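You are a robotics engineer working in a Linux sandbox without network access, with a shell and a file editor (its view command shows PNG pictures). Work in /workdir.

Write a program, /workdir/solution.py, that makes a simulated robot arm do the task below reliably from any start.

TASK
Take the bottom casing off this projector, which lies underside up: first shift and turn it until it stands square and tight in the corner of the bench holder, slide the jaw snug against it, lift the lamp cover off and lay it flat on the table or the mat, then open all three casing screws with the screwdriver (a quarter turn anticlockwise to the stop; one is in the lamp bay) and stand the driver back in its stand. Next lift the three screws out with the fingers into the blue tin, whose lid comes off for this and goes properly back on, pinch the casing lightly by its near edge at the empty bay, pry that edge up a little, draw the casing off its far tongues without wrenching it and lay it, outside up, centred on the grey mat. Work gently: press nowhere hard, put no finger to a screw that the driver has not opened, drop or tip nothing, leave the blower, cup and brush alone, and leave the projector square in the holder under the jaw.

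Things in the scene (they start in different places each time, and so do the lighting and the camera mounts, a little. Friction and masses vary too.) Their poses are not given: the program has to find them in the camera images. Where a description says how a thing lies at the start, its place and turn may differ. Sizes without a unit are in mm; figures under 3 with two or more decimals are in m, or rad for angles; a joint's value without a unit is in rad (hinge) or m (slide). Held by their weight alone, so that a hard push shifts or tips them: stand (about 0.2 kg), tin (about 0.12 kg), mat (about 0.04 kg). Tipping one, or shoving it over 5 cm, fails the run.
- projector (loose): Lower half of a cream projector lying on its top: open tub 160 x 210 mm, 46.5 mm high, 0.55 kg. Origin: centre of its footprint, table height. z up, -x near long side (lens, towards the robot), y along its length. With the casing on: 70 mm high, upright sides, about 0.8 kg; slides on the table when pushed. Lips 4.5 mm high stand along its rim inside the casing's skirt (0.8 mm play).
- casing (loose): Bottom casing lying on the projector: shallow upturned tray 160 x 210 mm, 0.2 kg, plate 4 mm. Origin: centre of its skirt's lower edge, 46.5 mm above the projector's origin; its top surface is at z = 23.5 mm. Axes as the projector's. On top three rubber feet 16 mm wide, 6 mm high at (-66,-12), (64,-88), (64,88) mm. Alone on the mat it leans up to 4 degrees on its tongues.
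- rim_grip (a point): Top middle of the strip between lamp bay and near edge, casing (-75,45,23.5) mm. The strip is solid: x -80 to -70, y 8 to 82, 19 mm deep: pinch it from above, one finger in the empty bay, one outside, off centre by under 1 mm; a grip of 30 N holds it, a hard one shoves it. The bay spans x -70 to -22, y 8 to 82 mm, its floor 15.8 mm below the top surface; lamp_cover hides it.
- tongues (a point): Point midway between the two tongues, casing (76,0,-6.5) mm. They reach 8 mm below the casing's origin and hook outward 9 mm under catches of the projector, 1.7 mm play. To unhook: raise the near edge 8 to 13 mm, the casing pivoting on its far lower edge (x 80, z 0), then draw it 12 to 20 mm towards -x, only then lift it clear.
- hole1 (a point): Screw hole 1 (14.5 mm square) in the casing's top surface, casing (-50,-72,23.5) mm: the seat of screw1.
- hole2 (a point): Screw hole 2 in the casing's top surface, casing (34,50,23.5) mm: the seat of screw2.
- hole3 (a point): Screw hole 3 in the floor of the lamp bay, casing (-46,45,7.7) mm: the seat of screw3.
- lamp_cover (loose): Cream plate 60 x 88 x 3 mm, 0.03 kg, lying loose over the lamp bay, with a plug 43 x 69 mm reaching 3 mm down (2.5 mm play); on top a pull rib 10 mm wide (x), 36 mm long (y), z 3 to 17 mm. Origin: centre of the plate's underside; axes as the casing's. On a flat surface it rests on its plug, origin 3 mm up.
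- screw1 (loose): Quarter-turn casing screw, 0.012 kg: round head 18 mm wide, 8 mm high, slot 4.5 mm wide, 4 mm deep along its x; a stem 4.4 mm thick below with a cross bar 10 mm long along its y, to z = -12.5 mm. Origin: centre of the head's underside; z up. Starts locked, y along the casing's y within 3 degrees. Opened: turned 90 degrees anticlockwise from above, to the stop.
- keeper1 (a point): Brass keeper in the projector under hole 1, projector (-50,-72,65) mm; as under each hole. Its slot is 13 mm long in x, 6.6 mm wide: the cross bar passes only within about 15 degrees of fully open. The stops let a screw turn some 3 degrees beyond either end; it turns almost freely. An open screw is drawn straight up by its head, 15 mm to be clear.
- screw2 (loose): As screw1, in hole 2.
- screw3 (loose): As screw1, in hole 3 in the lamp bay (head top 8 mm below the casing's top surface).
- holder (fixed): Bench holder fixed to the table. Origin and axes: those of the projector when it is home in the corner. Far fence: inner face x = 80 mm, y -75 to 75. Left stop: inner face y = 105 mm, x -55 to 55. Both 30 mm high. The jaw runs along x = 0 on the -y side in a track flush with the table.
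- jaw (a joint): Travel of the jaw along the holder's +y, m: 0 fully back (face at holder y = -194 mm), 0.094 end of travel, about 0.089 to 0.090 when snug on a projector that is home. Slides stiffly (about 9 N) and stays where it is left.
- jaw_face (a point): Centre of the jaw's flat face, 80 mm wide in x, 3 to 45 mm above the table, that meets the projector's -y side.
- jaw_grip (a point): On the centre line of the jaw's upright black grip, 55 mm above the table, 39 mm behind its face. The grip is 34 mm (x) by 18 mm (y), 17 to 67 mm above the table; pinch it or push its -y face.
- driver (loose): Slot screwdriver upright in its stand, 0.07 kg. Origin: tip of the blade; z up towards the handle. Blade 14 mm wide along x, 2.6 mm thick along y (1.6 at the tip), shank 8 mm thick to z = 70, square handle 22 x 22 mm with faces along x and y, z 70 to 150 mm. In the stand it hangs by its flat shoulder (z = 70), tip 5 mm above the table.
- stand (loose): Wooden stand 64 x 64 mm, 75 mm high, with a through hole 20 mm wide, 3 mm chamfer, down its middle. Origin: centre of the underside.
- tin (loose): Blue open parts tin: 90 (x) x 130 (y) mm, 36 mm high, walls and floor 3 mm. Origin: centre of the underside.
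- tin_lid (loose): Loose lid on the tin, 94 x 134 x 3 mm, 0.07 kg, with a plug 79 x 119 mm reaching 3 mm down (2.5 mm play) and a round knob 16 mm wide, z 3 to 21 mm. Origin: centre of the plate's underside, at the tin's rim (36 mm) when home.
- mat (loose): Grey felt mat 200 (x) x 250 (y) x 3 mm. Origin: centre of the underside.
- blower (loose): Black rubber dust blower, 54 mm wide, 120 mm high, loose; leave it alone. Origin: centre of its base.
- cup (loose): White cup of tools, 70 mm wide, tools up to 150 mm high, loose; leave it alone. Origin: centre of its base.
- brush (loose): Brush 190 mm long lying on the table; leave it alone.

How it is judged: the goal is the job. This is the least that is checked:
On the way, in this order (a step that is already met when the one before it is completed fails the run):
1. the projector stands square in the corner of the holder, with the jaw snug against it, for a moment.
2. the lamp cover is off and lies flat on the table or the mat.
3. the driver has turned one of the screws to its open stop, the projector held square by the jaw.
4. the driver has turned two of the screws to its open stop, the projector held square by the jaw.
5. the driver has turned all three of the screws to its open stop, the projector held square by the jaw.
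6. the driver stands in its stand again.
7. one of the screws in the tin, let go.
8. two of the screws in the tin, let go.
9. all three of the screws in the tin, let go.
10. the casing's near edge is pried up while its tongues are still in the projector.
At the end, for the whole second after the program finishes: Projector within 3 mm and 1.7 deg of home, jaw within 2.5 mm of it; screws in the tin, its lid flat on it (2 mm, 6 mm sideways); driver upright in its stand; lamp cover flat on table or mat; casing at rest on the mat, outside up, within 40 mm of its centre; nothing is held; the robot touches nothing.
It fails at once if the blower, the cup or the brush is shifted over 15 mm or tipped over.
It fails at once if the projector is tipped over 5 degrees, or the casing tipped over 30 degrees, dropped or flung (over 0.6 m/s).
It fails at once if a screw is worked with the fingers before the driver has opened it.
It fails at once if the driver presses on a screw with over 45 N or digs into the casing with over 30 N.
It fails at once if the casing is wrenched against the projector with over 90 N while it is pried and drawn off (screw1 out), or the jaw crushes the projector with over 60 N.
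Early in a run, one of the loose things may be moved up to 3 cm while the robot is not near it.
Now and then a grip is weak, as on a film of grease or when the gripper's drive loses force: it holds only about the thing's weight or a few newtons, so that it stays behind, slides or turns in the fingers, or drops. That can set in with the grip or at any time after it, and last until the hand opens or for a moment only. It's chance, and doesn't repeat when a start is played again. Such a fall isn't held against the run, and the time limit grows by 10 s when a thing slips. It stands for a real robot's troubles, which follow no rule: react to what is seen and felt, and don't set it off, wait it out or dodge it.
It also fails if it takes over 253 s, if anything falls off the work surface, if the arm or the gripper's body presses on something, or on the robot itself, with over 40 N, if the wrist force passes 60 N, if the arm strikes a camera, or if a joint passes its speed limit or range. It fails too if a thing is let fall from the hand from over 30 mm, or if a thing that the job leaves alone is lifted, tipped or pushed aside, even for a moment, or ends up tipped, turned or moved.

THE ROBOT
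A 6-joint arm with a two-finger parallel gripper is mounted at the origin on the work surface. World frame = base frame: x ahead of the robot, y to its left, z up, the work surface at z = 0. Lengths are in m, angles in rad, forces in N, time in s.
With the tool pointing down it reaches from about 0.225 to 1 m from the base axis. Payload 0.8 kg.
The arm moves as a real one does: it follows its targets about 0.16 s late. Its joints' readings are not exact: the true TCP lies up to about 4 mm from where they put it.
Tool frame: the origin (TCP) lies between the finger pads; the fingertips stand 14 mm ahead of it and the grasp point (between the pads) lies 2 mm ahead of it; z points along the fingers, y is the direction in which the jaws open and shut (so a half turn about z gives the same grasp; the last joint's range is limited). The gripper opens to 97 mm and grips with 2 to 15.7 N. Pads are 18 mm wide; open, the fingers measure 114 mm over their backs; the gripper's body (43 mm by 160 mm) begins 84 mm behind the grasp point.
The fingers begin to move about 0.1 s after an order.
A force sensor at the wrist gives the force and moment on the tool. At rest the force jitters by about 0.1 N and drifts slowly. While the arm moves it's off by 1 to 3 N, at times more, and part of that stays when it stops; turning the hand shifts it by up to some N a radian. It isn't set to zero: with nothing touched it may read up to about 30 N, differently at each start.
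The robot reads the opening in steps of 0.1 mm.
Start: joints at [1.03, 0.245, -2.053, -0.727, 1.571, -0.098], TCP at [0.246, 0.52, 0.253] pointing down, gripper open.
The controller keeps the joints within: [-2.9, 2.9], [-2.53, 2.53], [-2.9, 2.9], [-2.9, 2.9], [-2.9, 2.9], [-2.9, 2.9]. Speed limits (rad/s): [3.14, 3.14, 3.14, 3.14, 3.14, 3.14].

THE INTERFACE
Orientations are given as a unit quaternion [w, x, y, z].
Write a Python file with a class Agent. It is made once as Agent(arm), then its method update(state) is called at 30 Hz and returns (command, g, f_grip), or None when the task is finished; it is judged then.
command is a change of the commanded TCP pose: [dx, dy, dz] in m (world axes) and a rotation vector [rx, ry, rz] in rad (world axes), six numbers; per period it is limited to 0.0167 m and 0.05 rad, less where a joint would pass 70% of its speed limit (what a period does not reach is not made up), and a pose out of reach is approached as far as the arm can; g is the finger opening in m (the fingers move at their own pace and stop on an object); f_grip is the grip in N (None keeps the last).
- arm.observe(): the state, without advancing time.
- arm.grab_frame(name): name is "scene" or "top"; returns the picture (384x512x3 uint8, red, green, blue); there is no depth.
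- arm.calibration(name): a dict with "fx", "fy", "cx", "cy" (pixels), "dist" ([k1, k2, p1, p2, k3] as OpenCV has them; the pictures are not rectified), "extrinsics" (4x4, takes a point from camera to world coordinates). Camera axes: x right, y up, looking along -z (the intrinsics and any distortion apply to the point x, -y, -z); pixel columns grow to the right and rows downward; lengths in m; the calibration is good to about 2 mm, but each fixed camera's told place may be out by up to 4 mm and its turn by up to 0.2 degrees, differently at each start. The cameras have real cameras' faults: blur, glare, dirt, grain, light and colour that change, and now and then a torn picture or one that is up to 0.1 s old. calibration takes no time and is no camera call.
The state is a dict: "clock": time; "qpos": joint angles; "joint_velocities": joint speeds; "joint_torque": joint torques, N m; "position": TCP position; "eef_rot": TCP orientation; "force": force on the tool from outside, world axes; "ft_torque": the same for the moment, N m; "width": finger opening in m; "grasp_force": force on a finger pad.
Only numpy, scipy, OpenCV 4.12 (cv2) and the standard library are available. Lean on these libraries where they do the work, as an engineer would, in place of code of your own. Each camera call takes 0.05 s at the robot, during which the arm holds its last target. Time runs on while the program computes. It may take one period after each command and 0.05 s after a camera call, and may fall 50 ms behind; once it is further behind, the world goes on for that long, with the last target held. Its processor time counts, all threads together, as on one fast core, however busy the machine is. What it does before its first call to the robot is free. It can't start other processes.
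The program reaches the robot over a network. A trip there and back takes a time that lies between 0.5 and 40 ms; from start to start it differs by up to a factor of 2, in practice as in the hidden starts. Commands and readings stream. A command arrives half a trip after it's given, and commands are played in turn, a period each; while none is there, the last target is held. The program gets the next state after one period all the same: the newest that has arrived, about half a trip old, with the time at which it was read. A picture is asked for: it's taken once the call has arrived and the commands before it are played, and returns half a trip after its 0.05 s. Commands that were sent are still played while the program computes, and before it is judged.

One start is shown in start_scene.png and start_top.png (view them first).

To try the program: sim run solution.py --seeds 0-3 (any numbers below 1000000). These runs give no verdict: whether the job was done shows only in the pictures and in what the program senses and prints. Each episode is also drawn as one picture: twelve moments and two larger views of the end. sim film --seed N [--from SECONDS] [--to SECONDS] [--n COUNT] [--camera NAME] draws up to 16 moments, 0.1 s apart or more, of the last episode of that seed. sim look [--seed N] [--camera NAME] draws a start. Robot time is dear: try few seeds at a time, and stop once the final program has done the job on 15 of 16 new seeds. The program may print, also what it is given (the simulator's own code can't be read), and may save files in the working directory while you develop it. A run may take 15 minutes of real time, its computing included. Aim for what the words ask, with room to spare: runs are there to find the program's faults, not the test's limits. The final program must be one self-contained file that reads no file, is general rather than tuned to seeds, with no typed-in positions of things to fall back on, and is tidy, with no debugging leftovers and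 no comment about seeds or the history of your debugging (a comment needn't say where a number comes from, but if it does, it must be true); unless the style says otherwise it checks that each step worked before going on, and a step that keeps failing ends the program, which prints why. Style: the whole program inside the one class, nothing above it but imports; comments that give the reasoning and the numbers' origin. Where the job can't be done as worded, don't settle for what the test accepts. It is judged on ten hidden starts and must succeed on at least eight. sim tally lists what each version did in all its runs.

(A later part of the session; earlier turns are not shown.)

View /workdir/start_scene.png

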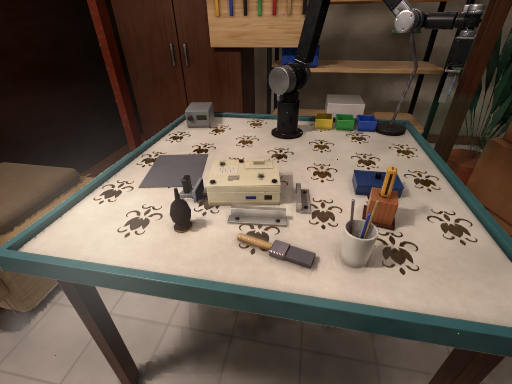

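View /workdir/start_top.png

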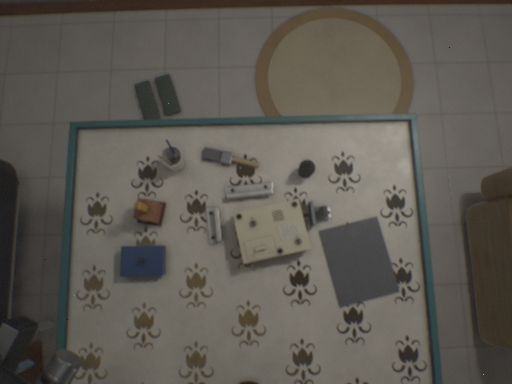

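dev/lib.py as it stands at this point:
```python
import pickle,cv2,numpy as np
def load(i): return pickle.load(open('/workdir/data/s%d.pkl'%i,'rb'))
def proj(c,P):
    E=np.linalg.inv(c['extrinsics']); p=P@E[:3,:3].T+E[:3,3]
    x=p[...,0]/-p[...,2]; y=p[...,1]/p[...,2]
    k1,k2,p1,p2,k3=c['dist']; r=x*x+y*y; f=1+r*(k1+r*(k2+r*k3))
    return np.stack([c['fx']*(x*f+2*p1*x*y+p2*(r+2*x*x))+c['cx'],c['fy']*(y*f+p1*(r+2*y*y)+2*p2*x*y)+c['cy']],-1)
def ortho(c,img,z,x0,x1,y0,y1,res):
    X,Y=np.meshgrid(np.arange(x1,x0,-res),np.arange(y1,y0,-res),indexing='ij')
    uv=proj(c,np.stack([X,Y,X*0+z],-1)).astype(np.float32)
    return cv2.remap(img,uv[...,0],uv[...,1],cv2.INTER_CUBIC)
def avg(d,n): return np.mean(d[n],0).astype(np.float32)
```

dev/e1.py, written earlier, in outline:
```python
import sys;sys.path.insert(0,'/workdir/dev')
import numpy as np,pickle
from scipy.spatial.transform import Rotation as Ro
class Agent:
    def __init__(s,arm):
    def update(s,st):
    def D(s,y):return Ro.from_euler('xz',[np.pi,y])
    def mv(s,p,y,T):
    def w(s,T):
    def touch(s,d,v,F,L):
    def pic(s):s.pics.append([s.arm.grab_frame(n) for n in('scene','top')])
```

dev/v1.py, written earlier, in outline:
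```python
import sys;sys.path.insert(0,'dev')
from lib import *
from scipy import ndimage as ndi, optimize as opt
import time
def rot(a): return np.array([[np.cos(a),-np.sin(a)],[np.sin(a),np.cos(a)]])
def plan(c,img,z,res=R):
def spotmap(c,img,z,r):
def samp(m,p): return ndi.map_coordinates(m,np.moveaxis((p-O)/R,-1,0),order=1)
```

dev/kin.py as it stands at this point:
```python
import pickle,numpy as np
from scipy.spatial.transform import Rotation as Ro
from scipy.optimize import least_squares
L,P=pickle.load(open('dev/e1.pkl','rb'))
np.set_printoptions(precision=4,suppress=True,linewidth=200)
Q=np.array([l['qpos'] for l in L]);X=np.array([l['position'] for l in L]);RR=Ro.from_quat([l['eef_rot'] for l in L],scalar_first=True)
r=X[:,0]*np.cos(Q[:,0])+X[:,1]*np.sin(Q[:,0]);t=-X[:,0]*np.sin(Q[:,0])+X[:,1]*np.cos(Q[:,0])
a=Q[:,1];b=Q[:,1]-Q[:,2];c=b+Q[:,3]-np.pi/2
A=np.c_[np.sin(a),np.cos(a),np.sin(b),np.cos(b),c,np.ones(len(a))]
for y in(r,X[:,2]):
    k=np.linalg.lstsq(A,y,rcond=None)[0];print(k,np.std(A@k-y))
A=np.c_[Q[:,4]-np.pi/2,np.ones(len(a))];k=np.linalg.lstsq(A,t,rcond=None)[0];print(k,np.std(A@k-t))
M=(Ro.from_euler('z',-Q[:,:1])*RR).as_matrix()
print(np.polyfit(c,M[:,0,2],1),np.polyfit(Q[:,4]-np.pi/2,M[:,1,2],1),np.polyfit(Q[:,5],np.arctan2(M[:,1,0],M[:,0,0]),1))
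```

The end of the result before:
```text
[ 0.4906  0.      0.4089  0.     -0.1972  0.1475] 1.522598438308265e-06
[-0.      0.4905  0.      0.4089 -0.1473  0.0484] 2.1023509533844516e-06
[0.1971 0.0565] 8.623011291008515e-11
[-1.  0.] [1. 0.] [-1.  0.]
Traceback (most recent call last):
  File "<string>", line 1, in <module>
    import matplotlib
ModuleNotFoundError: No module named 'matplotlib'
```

```bash
cd /workdir; cat >> dev/lib.py <<'E'
def ik(p,yaw):
    q1=np.arctan2(p[1],p[0])-np.arcsin(.0565/np.hypot(p[0],p[1]))
    r=p[0]*np.cos(q1)+p[1]*np.sin(q1)-.1475;z=p[2]-.0484;a,b=.49055,.4089
    e=np.arccos((r*r+z*z-a*a-b*b)/(2*a*b));q2=np.arctan2(r,z)-np.arctan2(b*np.sin(e),a+b*np.cos(e))
    return np.array([q1,q2,-e,np.pi/2-q2-e,np.pi/2,q1-yaw])
def plot(fn,t,rows,W=1900,H=200,marks=()):
    im=np.full((H*len(rows),W,3),255,np.uint8);x=(t-t[0])/(t[-1]-t[0])*(W-60)+50
    cols=[(0,0,220),(0,150,0),(220,0,0),(0,0,0),(200,0,200),(0,160,200)]
    st=max(1,int((t[-1]-t[0])/30)) if t[-1]-t[0]>6 else .5
    for k,(name,Y,*lim) in enumerate(rows):
        Y=np.array(Y,float).reshape(len(t),-1);lo,hi=lim if lim else(Y.min(),Y.max()+1e-9)
        f=lambda y:k*H+H-12-(np.clip(y,lo,hi)-lo)/(hi-lo)*(H-24)
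        for s in np.arange(np.ceil(t[0]),t[-1],st):
            u=int(np.interp(s,t,x));cv2.line(im,(u,k*H),(u,k*H+H),(230,)*3);cv2.putText(im,'%g'%s,(u,k*H+H-2),0,.35,(90,)*3)
        for y in np.linspace(lo,hi,5):cv2.line(im,(50,int(f(y))),(W,int(f(y))),(215,)*3);cv2.putText(im,'%.4g'%y,(0,int(f(y))+4),0,.4,(0,0,0))
        for j in range(Y.shape[1]):cv2.polylines(im,[(np.c_[x,f(Y[:,j])]*16).astype(np.int32)],False,cols[j],1,cv2.LINE_AA,4)
        cv2.putText(im,name,(60,k*H+22),0,.55,(0,0,0))
    for n,(s,m) in enumerate(marks):cv2.putText(im,m,(int(np.interp(s,t,x)),40+12*(n%4)),0,.4,(150,0,0))
    cv2.imwrite(fn,im)
E
python3 - <<'E'
import sys;sys.path.insert(0,'dev')
from lib import *
from scipy.spatial.transform import Rotation as Ro
L,P=pickle.load(open('dev/e1.pkl','rb'))
t=np.array([l['clock'] for l in L]);Q=np.array([l['qpos'] for l in L])
def yw(q):m=Ro.from_quat(q).as_matrix();return np.arctan2(m[1,0],m[0,0])
C=np.array([ik(l['cmd'],yw(l['Rc'])) for l in L])
Cd=np.array([np.interp(t-.19,t,C[:,j]) for j in range(6)]).T
V=np.gradient(Cd,t,axis=0)
T=np.array([l['joint_torque'] for l in L])
plot('z.png',t,[('j%d err mrad / vel*20 / torque'%j,np.c_[(Cd-Q)[:,j]*1e3,V[:,j]*20,T[:,j]-np.median(T[:,j])],-16,16) for j in range(6)],H=240)
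E
```

View /workdir/z.png

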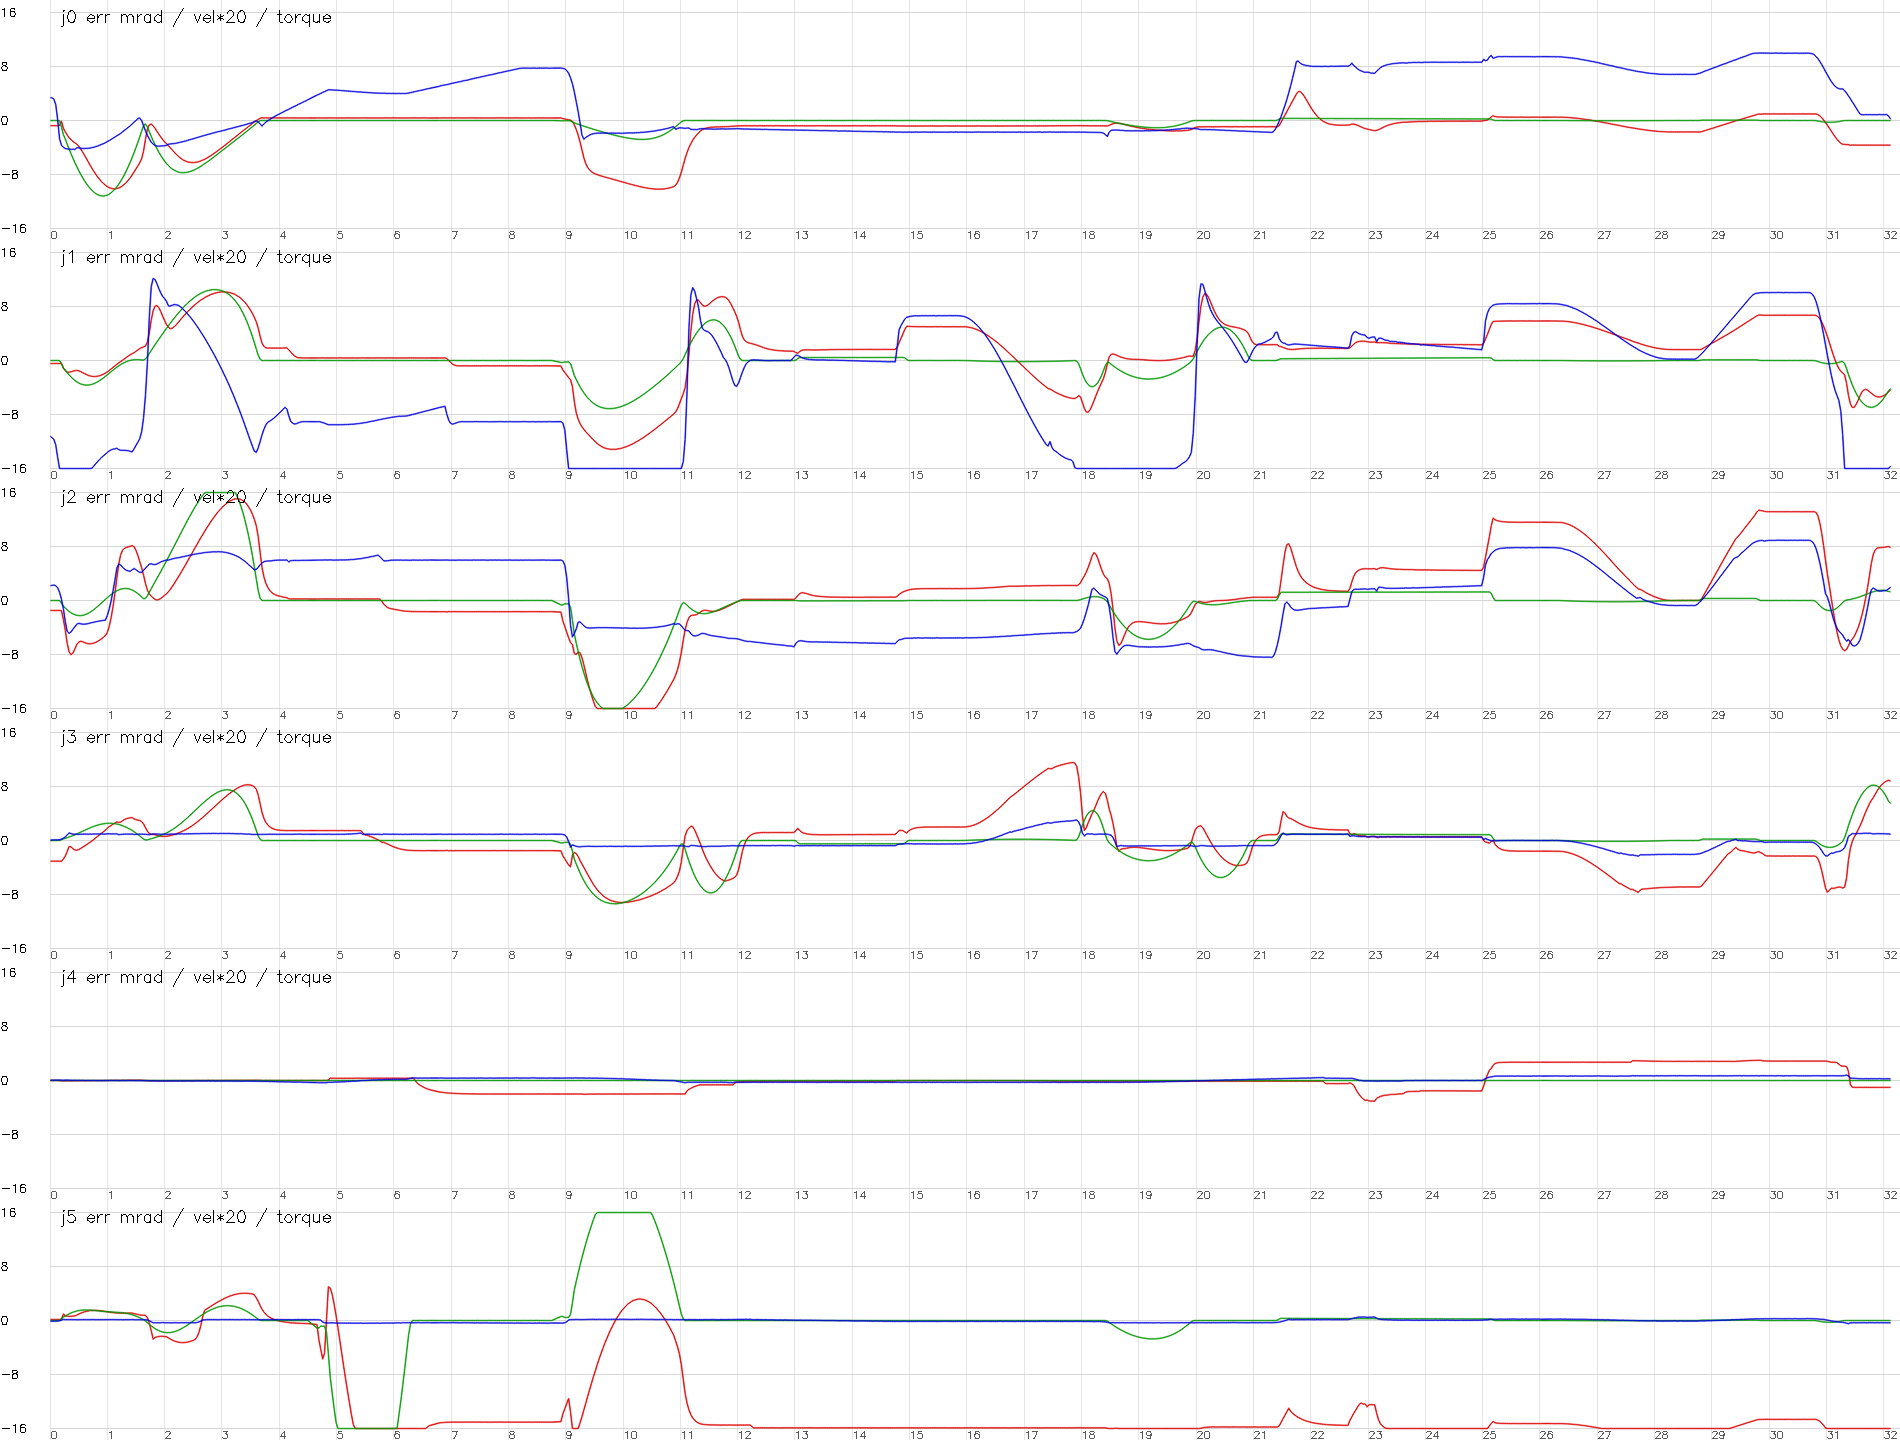

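```bash
cd /workdir; cat >> dev/lib.py <<'E'
from scipy.spatial.transform import Rotation as Ro
def fk(q):
    a=q[1];b=a-q[2];c=b+q[3]-np.pi/2
    W=Ro.from_euler('ZY',[q[0],c]);T=W*Ro.from_euler('XZ',[q[4]-np.pi/2,-q[5]])*Ro.from_euler('x',np.pi)
    p=Ro.from_euler('z',q[0]).apply([.49055*np.sin(a)+.4089*np.sin(b),.0565,.49055*np.cos(a)+.4089*np.cos(b)+.0484+.1971])+W.apply([.1475,0,0])+T.apply([0,0,.1971])
    return p,T
E
cat > dev/e2.py <<'E'
import sys;sys.path.insert(0,'/workdir/dev')
import e1,lib,numpy as np
class Agent(e1.Agent):
    def run(s):
        yield from s.mv([.55,0,.2],0,2.5);yield from s.w(.5)
        q=lib.ik(s.p,0);s.tag='id';x=0
        for d,T,H in[(30,1,1),(-2,0,2),(-30,1,.5),(5,0,1.5),(30,.5,.5),(-10,0,1),(-30,2,.5),(1,0,2),(60,.5,.5),(-60,.5,1)]:
            n=max(1,int(T*30))
            for i in range(n):
                x+=d/n*1e-3;yield lib.fk(q+x)
            yield from s.w(H)
E
sim run dev/e2.py --seeds 2; cp dev/e1.pkl dev/e2.pkl
cat > dev/id.py <<'E'
import sys;sys.path.insert(0,'dev')
from lib import *
from scipy.optimize import least_squares
L,P=pickle.load(open('dev/e2.pkl','rb'))
print(fk(L[200]['qpos'])[0]-L[200]['position'],(fk(L[200]['qpos'])[1].inv()*Ro.from_quat(L[200]['eef_rot'],scalar_first=True)).as_rotvec())
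L=[l for l in L if l['tag']=='id']
t=np.array([l['clock'] for l in L]);Q=np.array([l['qpos'] for l in L]);T=np.array([l['joint_torque'] for l in L])
def ikk(l):
    R=Ro.from_quat(l['Rc']);return least_squares(lambda q:np.r_[fk(q)[0]-l['cmd'],(fk(q)[1]*R.inv()).as_rotvec()],l['qpos']).x
C=np.array([ikk(l) for l in L])
pickle.dump((t,Q,T,C),open('dev/id.pkl','wb'))
plot('z.png',t,[('j%d cmd,q,torque'%j,np.c_[(C-C[0])[:,j]*1e3,(Q-C[0])[:,j]*1e3,(T[:,j]-T[:,j].mean())/np.ptp(T[:,j])*40+15],-12,42) for j in range(6)],H=260)
print(np.ptp(T,axis=0))
E
python3 dev/id.py
```

View /workdir/z.png

```text
seed 2: ran (20.44 s)
  peaks (forces smoothed over 0.04 s; joint_speed as a share of its limit): {'wrist_N': 0.55, 'joint_speed': 0.24}
seed 2 drawn, picture: /workdir/pics/film_18_2.png
1 run
[-6.69796371e-05  2.47523292e-05  3.45755433e-05] [-8.12863638e-17  8.54148024e-18 -1.25496401e-16]
[13.06314133 31.72370045  9.97189385  2.11329403  0.74903068  0.56891095]
```

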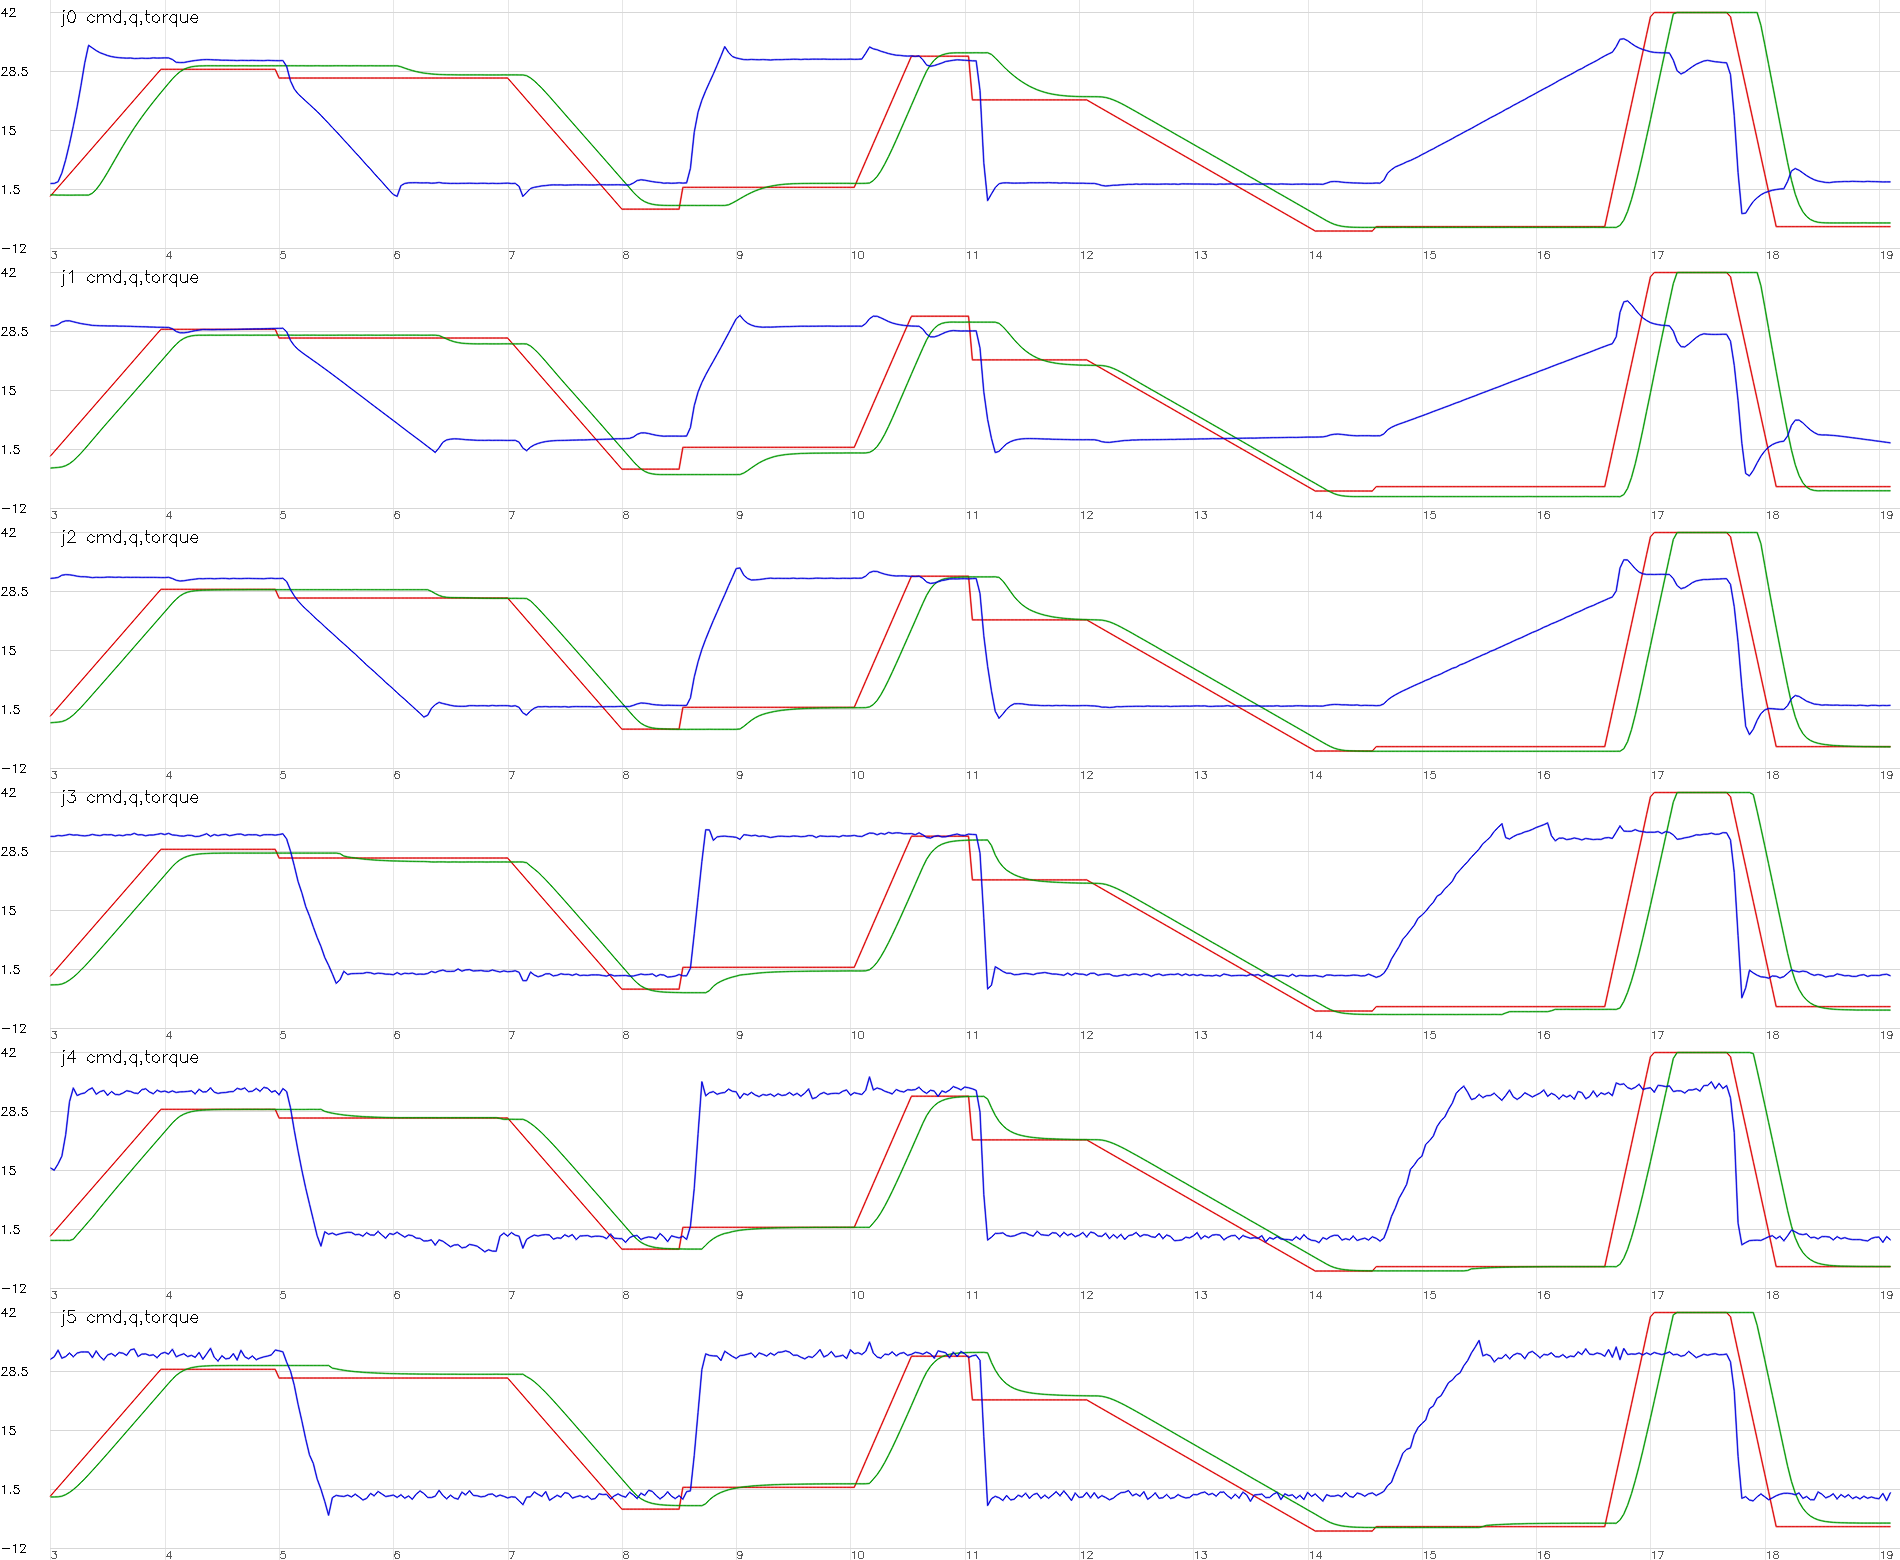

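```bash
cd /workdir; cat > dev/v2.py <<'E'
import sys;sys.path.insert(0,'dev')
from v1 import *
def box(p,yaw,sx,sy,z0,z1):
    c=np.array([(-1,-1),(1,-1),(1,1),(-1,1)])*[sx/2,sy/2]@rot(yaw).T+p
    return np.vstack([np.c_[c,[z]*4] for z in(z0,z1)])
def fit(c,img,model,x0,chan,margin=4,blur=.7):
    uv=proj(c,np.vstack(model(x0)));lo=np.maximum(uv.min(0)-margin,0).astype(int);hi=np.minimum(uv.max(0)+margin+1,[512,384]).astype(int)
    px=np.stack(np.meshgrid(np.arange(lo[0],hi[0]),np.arange(lo[1],hi[1])),-1).reshape(-1,2)
    Y=chan[px[:,1],px[:,0]]
    def res(x,full=False):
        free=np.ones(len(px));cols=[]
        for s in model(x):
            u=proj(c,s);h=u[cv2.convexHull(u.astype(np.float32),returnPoints=False)[:,0]]
            e=np.roll(h,-1,0)-h;n=np.c_[-e[:,1],e[:,0]]/np.hypot(*e.T)[:,None]
            m=.5+.5*np.tanh((px@n.T-(n*h).sum(1)).min(1)/blur/1.2)
            cols.append(m*free);free=free*(1-m)
        A=np.c_[np.array(cols).T,free];k=np.linalg.lstsq(A,Y,rcond=None)[0]
        return (A@k,k) if full else (A@k-Y).ravel()
    r=opt.least_squares(res,x0,x_scale='jac',loss='soft_l1',f_scale=.05,max_nfev=25,xtol=1e-5,ftol=1e-4)
    return r.x,1-np.mean(r.fun**2)/Y.var(0).mean(),res(r.x,True)[1]
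def draw(c,img,S,z=6,hw=26):
    m=proj(c,np.vstack(S)).mean(0).round().astype(int);t=cv2.getRectSubPix(img.astype(np.float32),(2*hw+1,2*hw+1),tuple(map(float,m)));t=cv2.resize(t,None,fx=z,fy=z,interpolation=cv2.INTER_CUBIC)
    t=np.clip(t*255/np.percentile(t,99),0,255).astype(np.uint8)
    for s in S:cv2.polylines(t,[(cv2.convexHull(((proj(c,s)-m+hw+.5)*z-.5).astype(np.float32))*16).astype(np.int32)],True,(0,255,0),1,cv2.LINE_AA,4)
    return cv2.resize(t,(236,236),interpolation=cv2.INTER_AREA)
if __name__=='__main__':
  T=[]
  for i in range(16):
    d=load(i);c=d['cal']['top'];img=avg(d,'top');t=time.time()
    w=np.percentile(plan(c,img,0,.01).reshape(-1,3),70,axis=0);n=img/w
    ch=np.dstack([n[...,0]-n[...,1],n[...,1]-n[...,2],n.mean(-1)*.25])
    rel=ch[...,:2]/(n.mean(-1,keepdims=True)+.3)
    def peak(m,z,s):
        m=cv2.GaussianBlur(plan(c,m.astype(np.float32),z,.004),(0,0),s/.004);p=np.unravel_index(m.argmax(),m.shape);v=m.max();m2=m.copy();cv2.circle(m2,(int(p[1]),int(p[0])),25,0,-1);return np.array(p)*.004+O,round(v,3),round(m2.max(),3)
    p,v,v2=peak(rel[...,0],.06,.02)
    ms=lambda x:[box(x[3:5],x[5],.021,.021,.155,.155)[:4],box(x[3:5],x[5],.021,.021,.075,.155),box(x[:2],x[2],.064,.064,.075,.075)[:4],box(x[:2],x[2],.064,.064,0,.075)]
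    x,q,k=fit(c,img,ms,np.r_[p,0,p,0],ch)
    print(i,'stand',v,v2,x[:2].round(4),((x[3:5]-x[:2])*1e3).round(1),np.degrees(x[[2,5]]).round(),round(q,2),end=' | ')
    a=draw(c,img,ms(x),8,20);b=draw(d['cal']['scene'],avg(d,'scene'),ms(x)[:2],8,24)
    p,v,v2=peak(-rel.sum(-1),.035,.025)
    mt=lambda x:[box(x[:2],x[2],.014,.014,.039,.057),box(x[:2],x[2],.094,.134,.039,.039)[:4],box(x[:2],x[2],.090,.130,0,.039)]
    x,q,k=fit(c,img,mt,np.r_[p,0],ch)
    print('tin',v,v2,x.round(4),round(q,2),round(time.time()-t,2))
    T.append(np.vstack([a,b,draw(c,img,mt(x))]))
  cv2.imwrite('z.png',np.vstack([np.hstack(T[k:k+8]) for k in(0,8)])[:,:,::-1])
E
OMP_NUM_THREADS=1 python3 dev/v2.py
```

View /workdir/z.png

```text
0 stand 0.088 0.052 [0.5849 0.254 ] [13.7 19.8] [ 1. 61.] 0.72 | tin 0.282 0.078 [ 0.4446  0.3851 -0.176 ] 0.85 0.36
1 stand 0.183 0.052 [0.6438 0.2793] [0.4 0.3] [-13.  -4.] 0.86 | tin 0.27 0.114 [0.4726 0.3421 0.0761] 0.89 0.21
2 stand 0.161 0.049 [0.6468 0.2507] [3.3 4.9] [ -3. -10.] 0.81 | tin 0.252 0.074 [0.4576 0.3154 0.0887] 0.82 0.2
3 stand 0.17 0.089 [0.5986 0.2625] [5.2 6.5] [-7. 15.] 0.78 | tin 0.346 0.087 [0.4232 0.3024 0.0836] 0.91 0.23
4 stand 0.15 0.123 [0.5717 0.2586] [0.1 2.1] [ -1. -13.] 0.86 | tin 0.361 0.127 [0.429  0.3248 0.2212] 0.93 0.25
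5 stand 0.105 0.048 [0.6339 0.2064] [1.9 8.8] [4. 9.] 0.67 | tin 0.286 0.098 [0.4183 0.3174 0.0048] 0.9 0.25
6 stand 0.17 0.053 [0.4641 0.3169] [-2.8  1.5] [ 16. -13.] 0.77 | tin 0.294 0.094 [ 0.6122  0.2685 -0.0267] 0.93 0.24
7 stand 0.15 0.058 [0.6256 0.2429] [4.9 4.7] [-3. 17.] 0.8 | tin 0.355 0.08 [ 0.4746  0.2831 -0.2316] 0.92 0.21
8 stand 0.161 0.064 [0.5985 0.1823] [3.4 0.2] [-2.  3.] 0.78 | tin 0.327 0.097 [ 0.4489  0.3001 -0.1882] 0.91 0.18
9 stand 0.154 0.053 [0.6479 0.2618] [2.6 1.6] [-13.  10.] 0.78 | tin 0.326 0.119 [ 0.4895  0.2628 -0.0094] 0.93 0.23
10 stand 0.182 0.053 [0.6506 0.2613] [0.8 2.3] [-10.  -1.] 0.83 | tin 0.369 0.087 [0.4922 0.2835 0.191 ] 0.94 0.22
11 stand 0.146 0.072 [0.4937 0.2845] [-0.3  3.3] [ 6. 10.] 0.83 | tin 0.303 0.091 [ 0.6556  0.2682 -0.2153] 0.93 0.22
12 stand 0.189 0.063 [0.6464 0.2711] [1.6 3.2] [-15. -11.] 0.86 | tin 0.307 0.089 [0.4535 0.3104 0.1357] 0.91 0.24
13 stand 0.071 0.044 [0.649  0.2735] [2.1 6.5] [2. 6.] 0.76 | tin 0.183 0.083 [0.4185 0.2936 0.1024] 0.82 0.33
14 stand 0.135 0.047 [0.4844 0.342 ] [-0.   4.6] [ 8. -9.] 0.77 | tin 0.281 0.078 [0.6313 0.3017 0.24  ] 0.89 0.23
15 stand 0.163 0.05 [0.6081 0.2576] [5.4 0.2] [ -8. -11.] 0.84 | tin 0.286 0.067 [ 0.4475  0.2798 -0.2188] 0.88 0.27
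```

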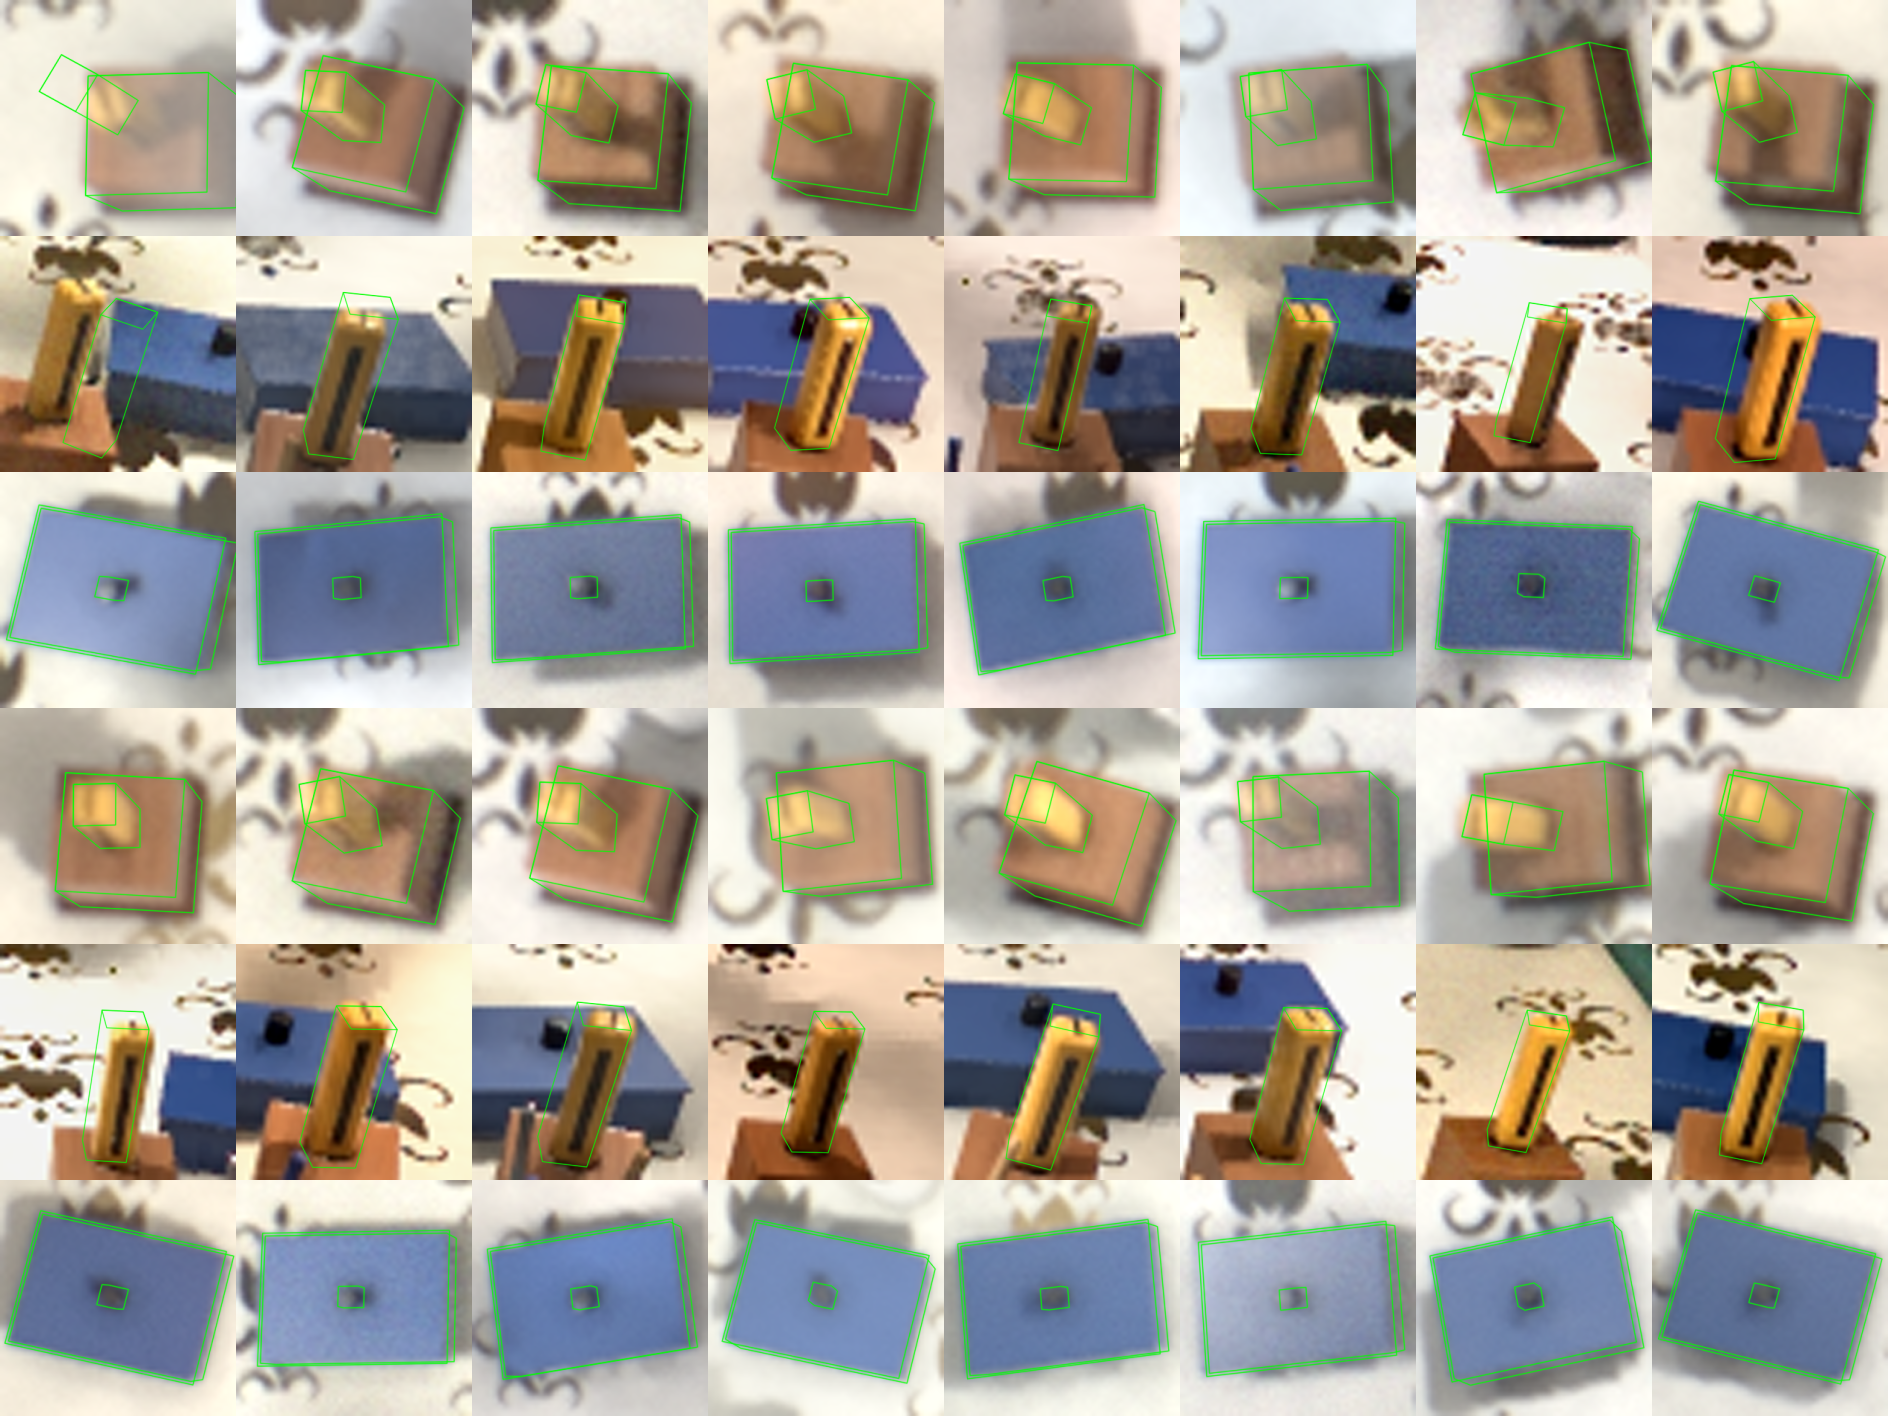

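```bash
cd /workdir; cat > dev/v3.py <<'E'
import sys;sys.path.insert(0,'dev')
from v2 import *
T=[]
P=np.array([(64,-88),(64,88),(-66,-12),(-50,-72),(34,50)])/1e3
for i in range(16):
    d=load(i);c=d['cal']['top'];img=avg(d,'top');t=time.time()
    w=np.percentile(plan(c,img,0,.01).reshape(-1,3),70,axis=0);n=img/w
    ch=np.dstack([n[...,0]-n[...,1],n[...,1]-n[...,2]])/(n.mean(-1,keepdims=True)+.1)
    def peak(m,z,s):
        m=plan(c,m.astype(np.float32),z,.004);m=cv2.GaussianBlur(m,(0,0),s/.004)-cv2.GaussianBlur(m,(0,0),3*s/.004);p=np.unravel_index(m.argmax(),m.shape);v=m.max();m2=m.copy();cv2.circle(m2,(int(p[1]),int(p[0])),25,0,-1);return np.array(p)*.004+O,round(v,3),round(m2.max(),3)
    p,v,v2=peak(ch[...,0],.06,.022)
    ms=lambda x:[box(x[:2],x[2],.021,.021,.075,.155),box(x[:2],x[2],.064,.064,0,.075),box(x[:2],x[2],.074,.074,0,.006)]
    x,q,k=fit(c,img,ms,np.r_[p,0],ch,blur=1)
    print(i,'stand',v,v2,x[:2].round(4),np.degrees(x[2]).round(),round(q,2),end=' | ')
    a=draw(c,img,ms(x),8,20)
    s=d['cal']['scene'];im=avg(d,'scene')
    qt=find(c,img,P,.076,.008)[0];qs=find(s,im,P,.076,.008,lambda p,a:np.hypot(*(p-qt[:2]))<.025 and abs(a-qt[2])<.1)[0]
    e=s['extrinsics'][:2,3]-x[:2];ang=np.arctan2(e[1],e[0]);u=np.array([-np.sin(ang),np.cos(ang)])
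    S,Z=np.meshgrid(np.arange(-.03,.03,.00025),np.arange(.14,.09,-.00025))
    uv=proj(s,np.dstack([x[0]+S*u[0],x[1]+S*u[1],Z])).astype(np.float32)
    o=cv2.remap(im/np.percentile(plan(s,im,0,.01).reshape(-1,3),70,axis=0).astype(np.float32),uv[...,0],uv[...,1],cv2.INTER_LINEAR)
    pr=np.median(o,0);y=np.clip(pr[:,:2].mean(1)-pr[:,2],0,None);y/=y.max();S=S[0]
    g=lambda z:.5+.5*np.tanh(z/.0012)
    def mod(k):
        hw=.0085*(abs(np.cos(k[1]))+abs(np.sin(k[1])))+.0025
        return g(hw-abs(S-k[0]))*(1-g(.003*np.cos(k[1])-abs(S-k[0]-.011*np.sin(k[1]))))*(k[2]+k[3]*(S-k[0])*100)
    r=opt.least_squares(lambda k:mod(k)-y,[S@y/y.sum(),x[2]-ang,1,0],x_scale=[.001,.1,.1,.1])
    print('scene off',((qs-qt)*1e3).round(1),'lat',round((r.x[0]-(qs-qt)[:2]@u)*1e3,1),'yaw',np.degrees(r.x[1]+ang).round(),np.std(r.fun).round(2))
    b=(np.clip(o*200,0,255)[:200,:236]).astype(np.uint8).copy()
    for yy,col in((y,(255,0,0)),(mod(r.x),(0,255,0))):cv2.polylines(b,[np.c_[np.arange(len(S)),190-yy*100].astype(np.int32)],False,col)
    T.append(np.vstack([a,b]))
cv2.imwrite('z.png',np.vstack([np.hstack(T[k:k+8]) for k in(0,8)])[:,:,::-1])
E
OMP_NUM_THREADS=1 python3 dev/v3.py
```

View /workdir/z.png

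```text
0 stand 0.075 0.059 [0.5883 0.2582] 3.0 0.68 | scene off [-4.  -2.9  4.3] lat -1.7 yaw 10.0 0.13
1 stand 0.169 0.071 [0.6464 0.2808] -14.0 0.92 | scene off [16.1 -4.5  1.8] lat -3.7 yaw -20.0 0.08
2 stand 0.154 0.052 [0.6497 0.2539] -2.0 0.93 | scene off [6.9 2.4 4.3] lat -1.8 yaw -13.0 0.12
3 stand 0.15 0.106 [0.6019 0.2671] -8.0 0.93 | scene off [ 7.9  4.  -1.2] lat 3.0 yaw -7.0 0.17
4 stand 0.154 0.148 [0.5741 0.2617] -0.0 0.93 | scene off [7.1 1.7 4.9] lat 0.5 yaw -13.0 0.12
5 stand 0.096 0.062 [0.6373 0.2112] 9.0 0.71 | scene off [ 8.7 -1.1  8.7] lat 2.9 yaw 2.0 0.09
6 stand 0.172 0.06 [0.4655 0.3198] 15.0 0.88 | scene off [10.   2.4  1.5] lat 0.7 yaw 63.0 0.09
7 stand 0.146 0.058 [0.6295 0.2466] -4.0 0.91 | scene off [6.5 3.2 0.5] lat 4.3 yaw -6.0 0.15
8 stand 0.155 0.083 [0.6019 0.1844] -4.0 0.8 | scene off [14.1  4.4  3. ] lat -3.1 yaw -3.0 0.1
9 stand 0.147 0.065 [0.6515 0.2646] -12.0 0.87 | scene off [2.3 1.  2. ] lat -2.2 yaw -10.0 0.15
10 stand 0.174 0.072 [0.6535 0.2636] -11.0 0.91 | scene off [8.9 4.3 1.6] lat -1.9 yaw -17.0 0.09
11 stand 0.137 0.068 [0.4953 0.2894] 6.0 0.92 | scene off [10.8  0.1 -2.9] lat -3.3 yaw 12.0 0.08
12 stand 0.176 0.062 [0.6484 0.2748] -15.0 0.96 | scene off [12.4  1.3  4.3] lat -3.0 yaw -9.0 0.05
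13 stand 0.07 0.051 [0.653  0.2823] 5.0 0.78 | scene off [ 3.9  0.5 -2.8] lat -4.3 yaw 6.0 0.1
14 stand 0.135 0.047 [0.485 0.347] 5.0 0.87 | scene off [10.  -1.  -1.8] lat 1.1 yaw -9.0 0.1
15 stand 0.155 0.049 [0.6108 0.2599] -9.0 0.94 | scene off [11.  -0.9 -1.2] lat -2.4 yaw -18.0 0.09
```

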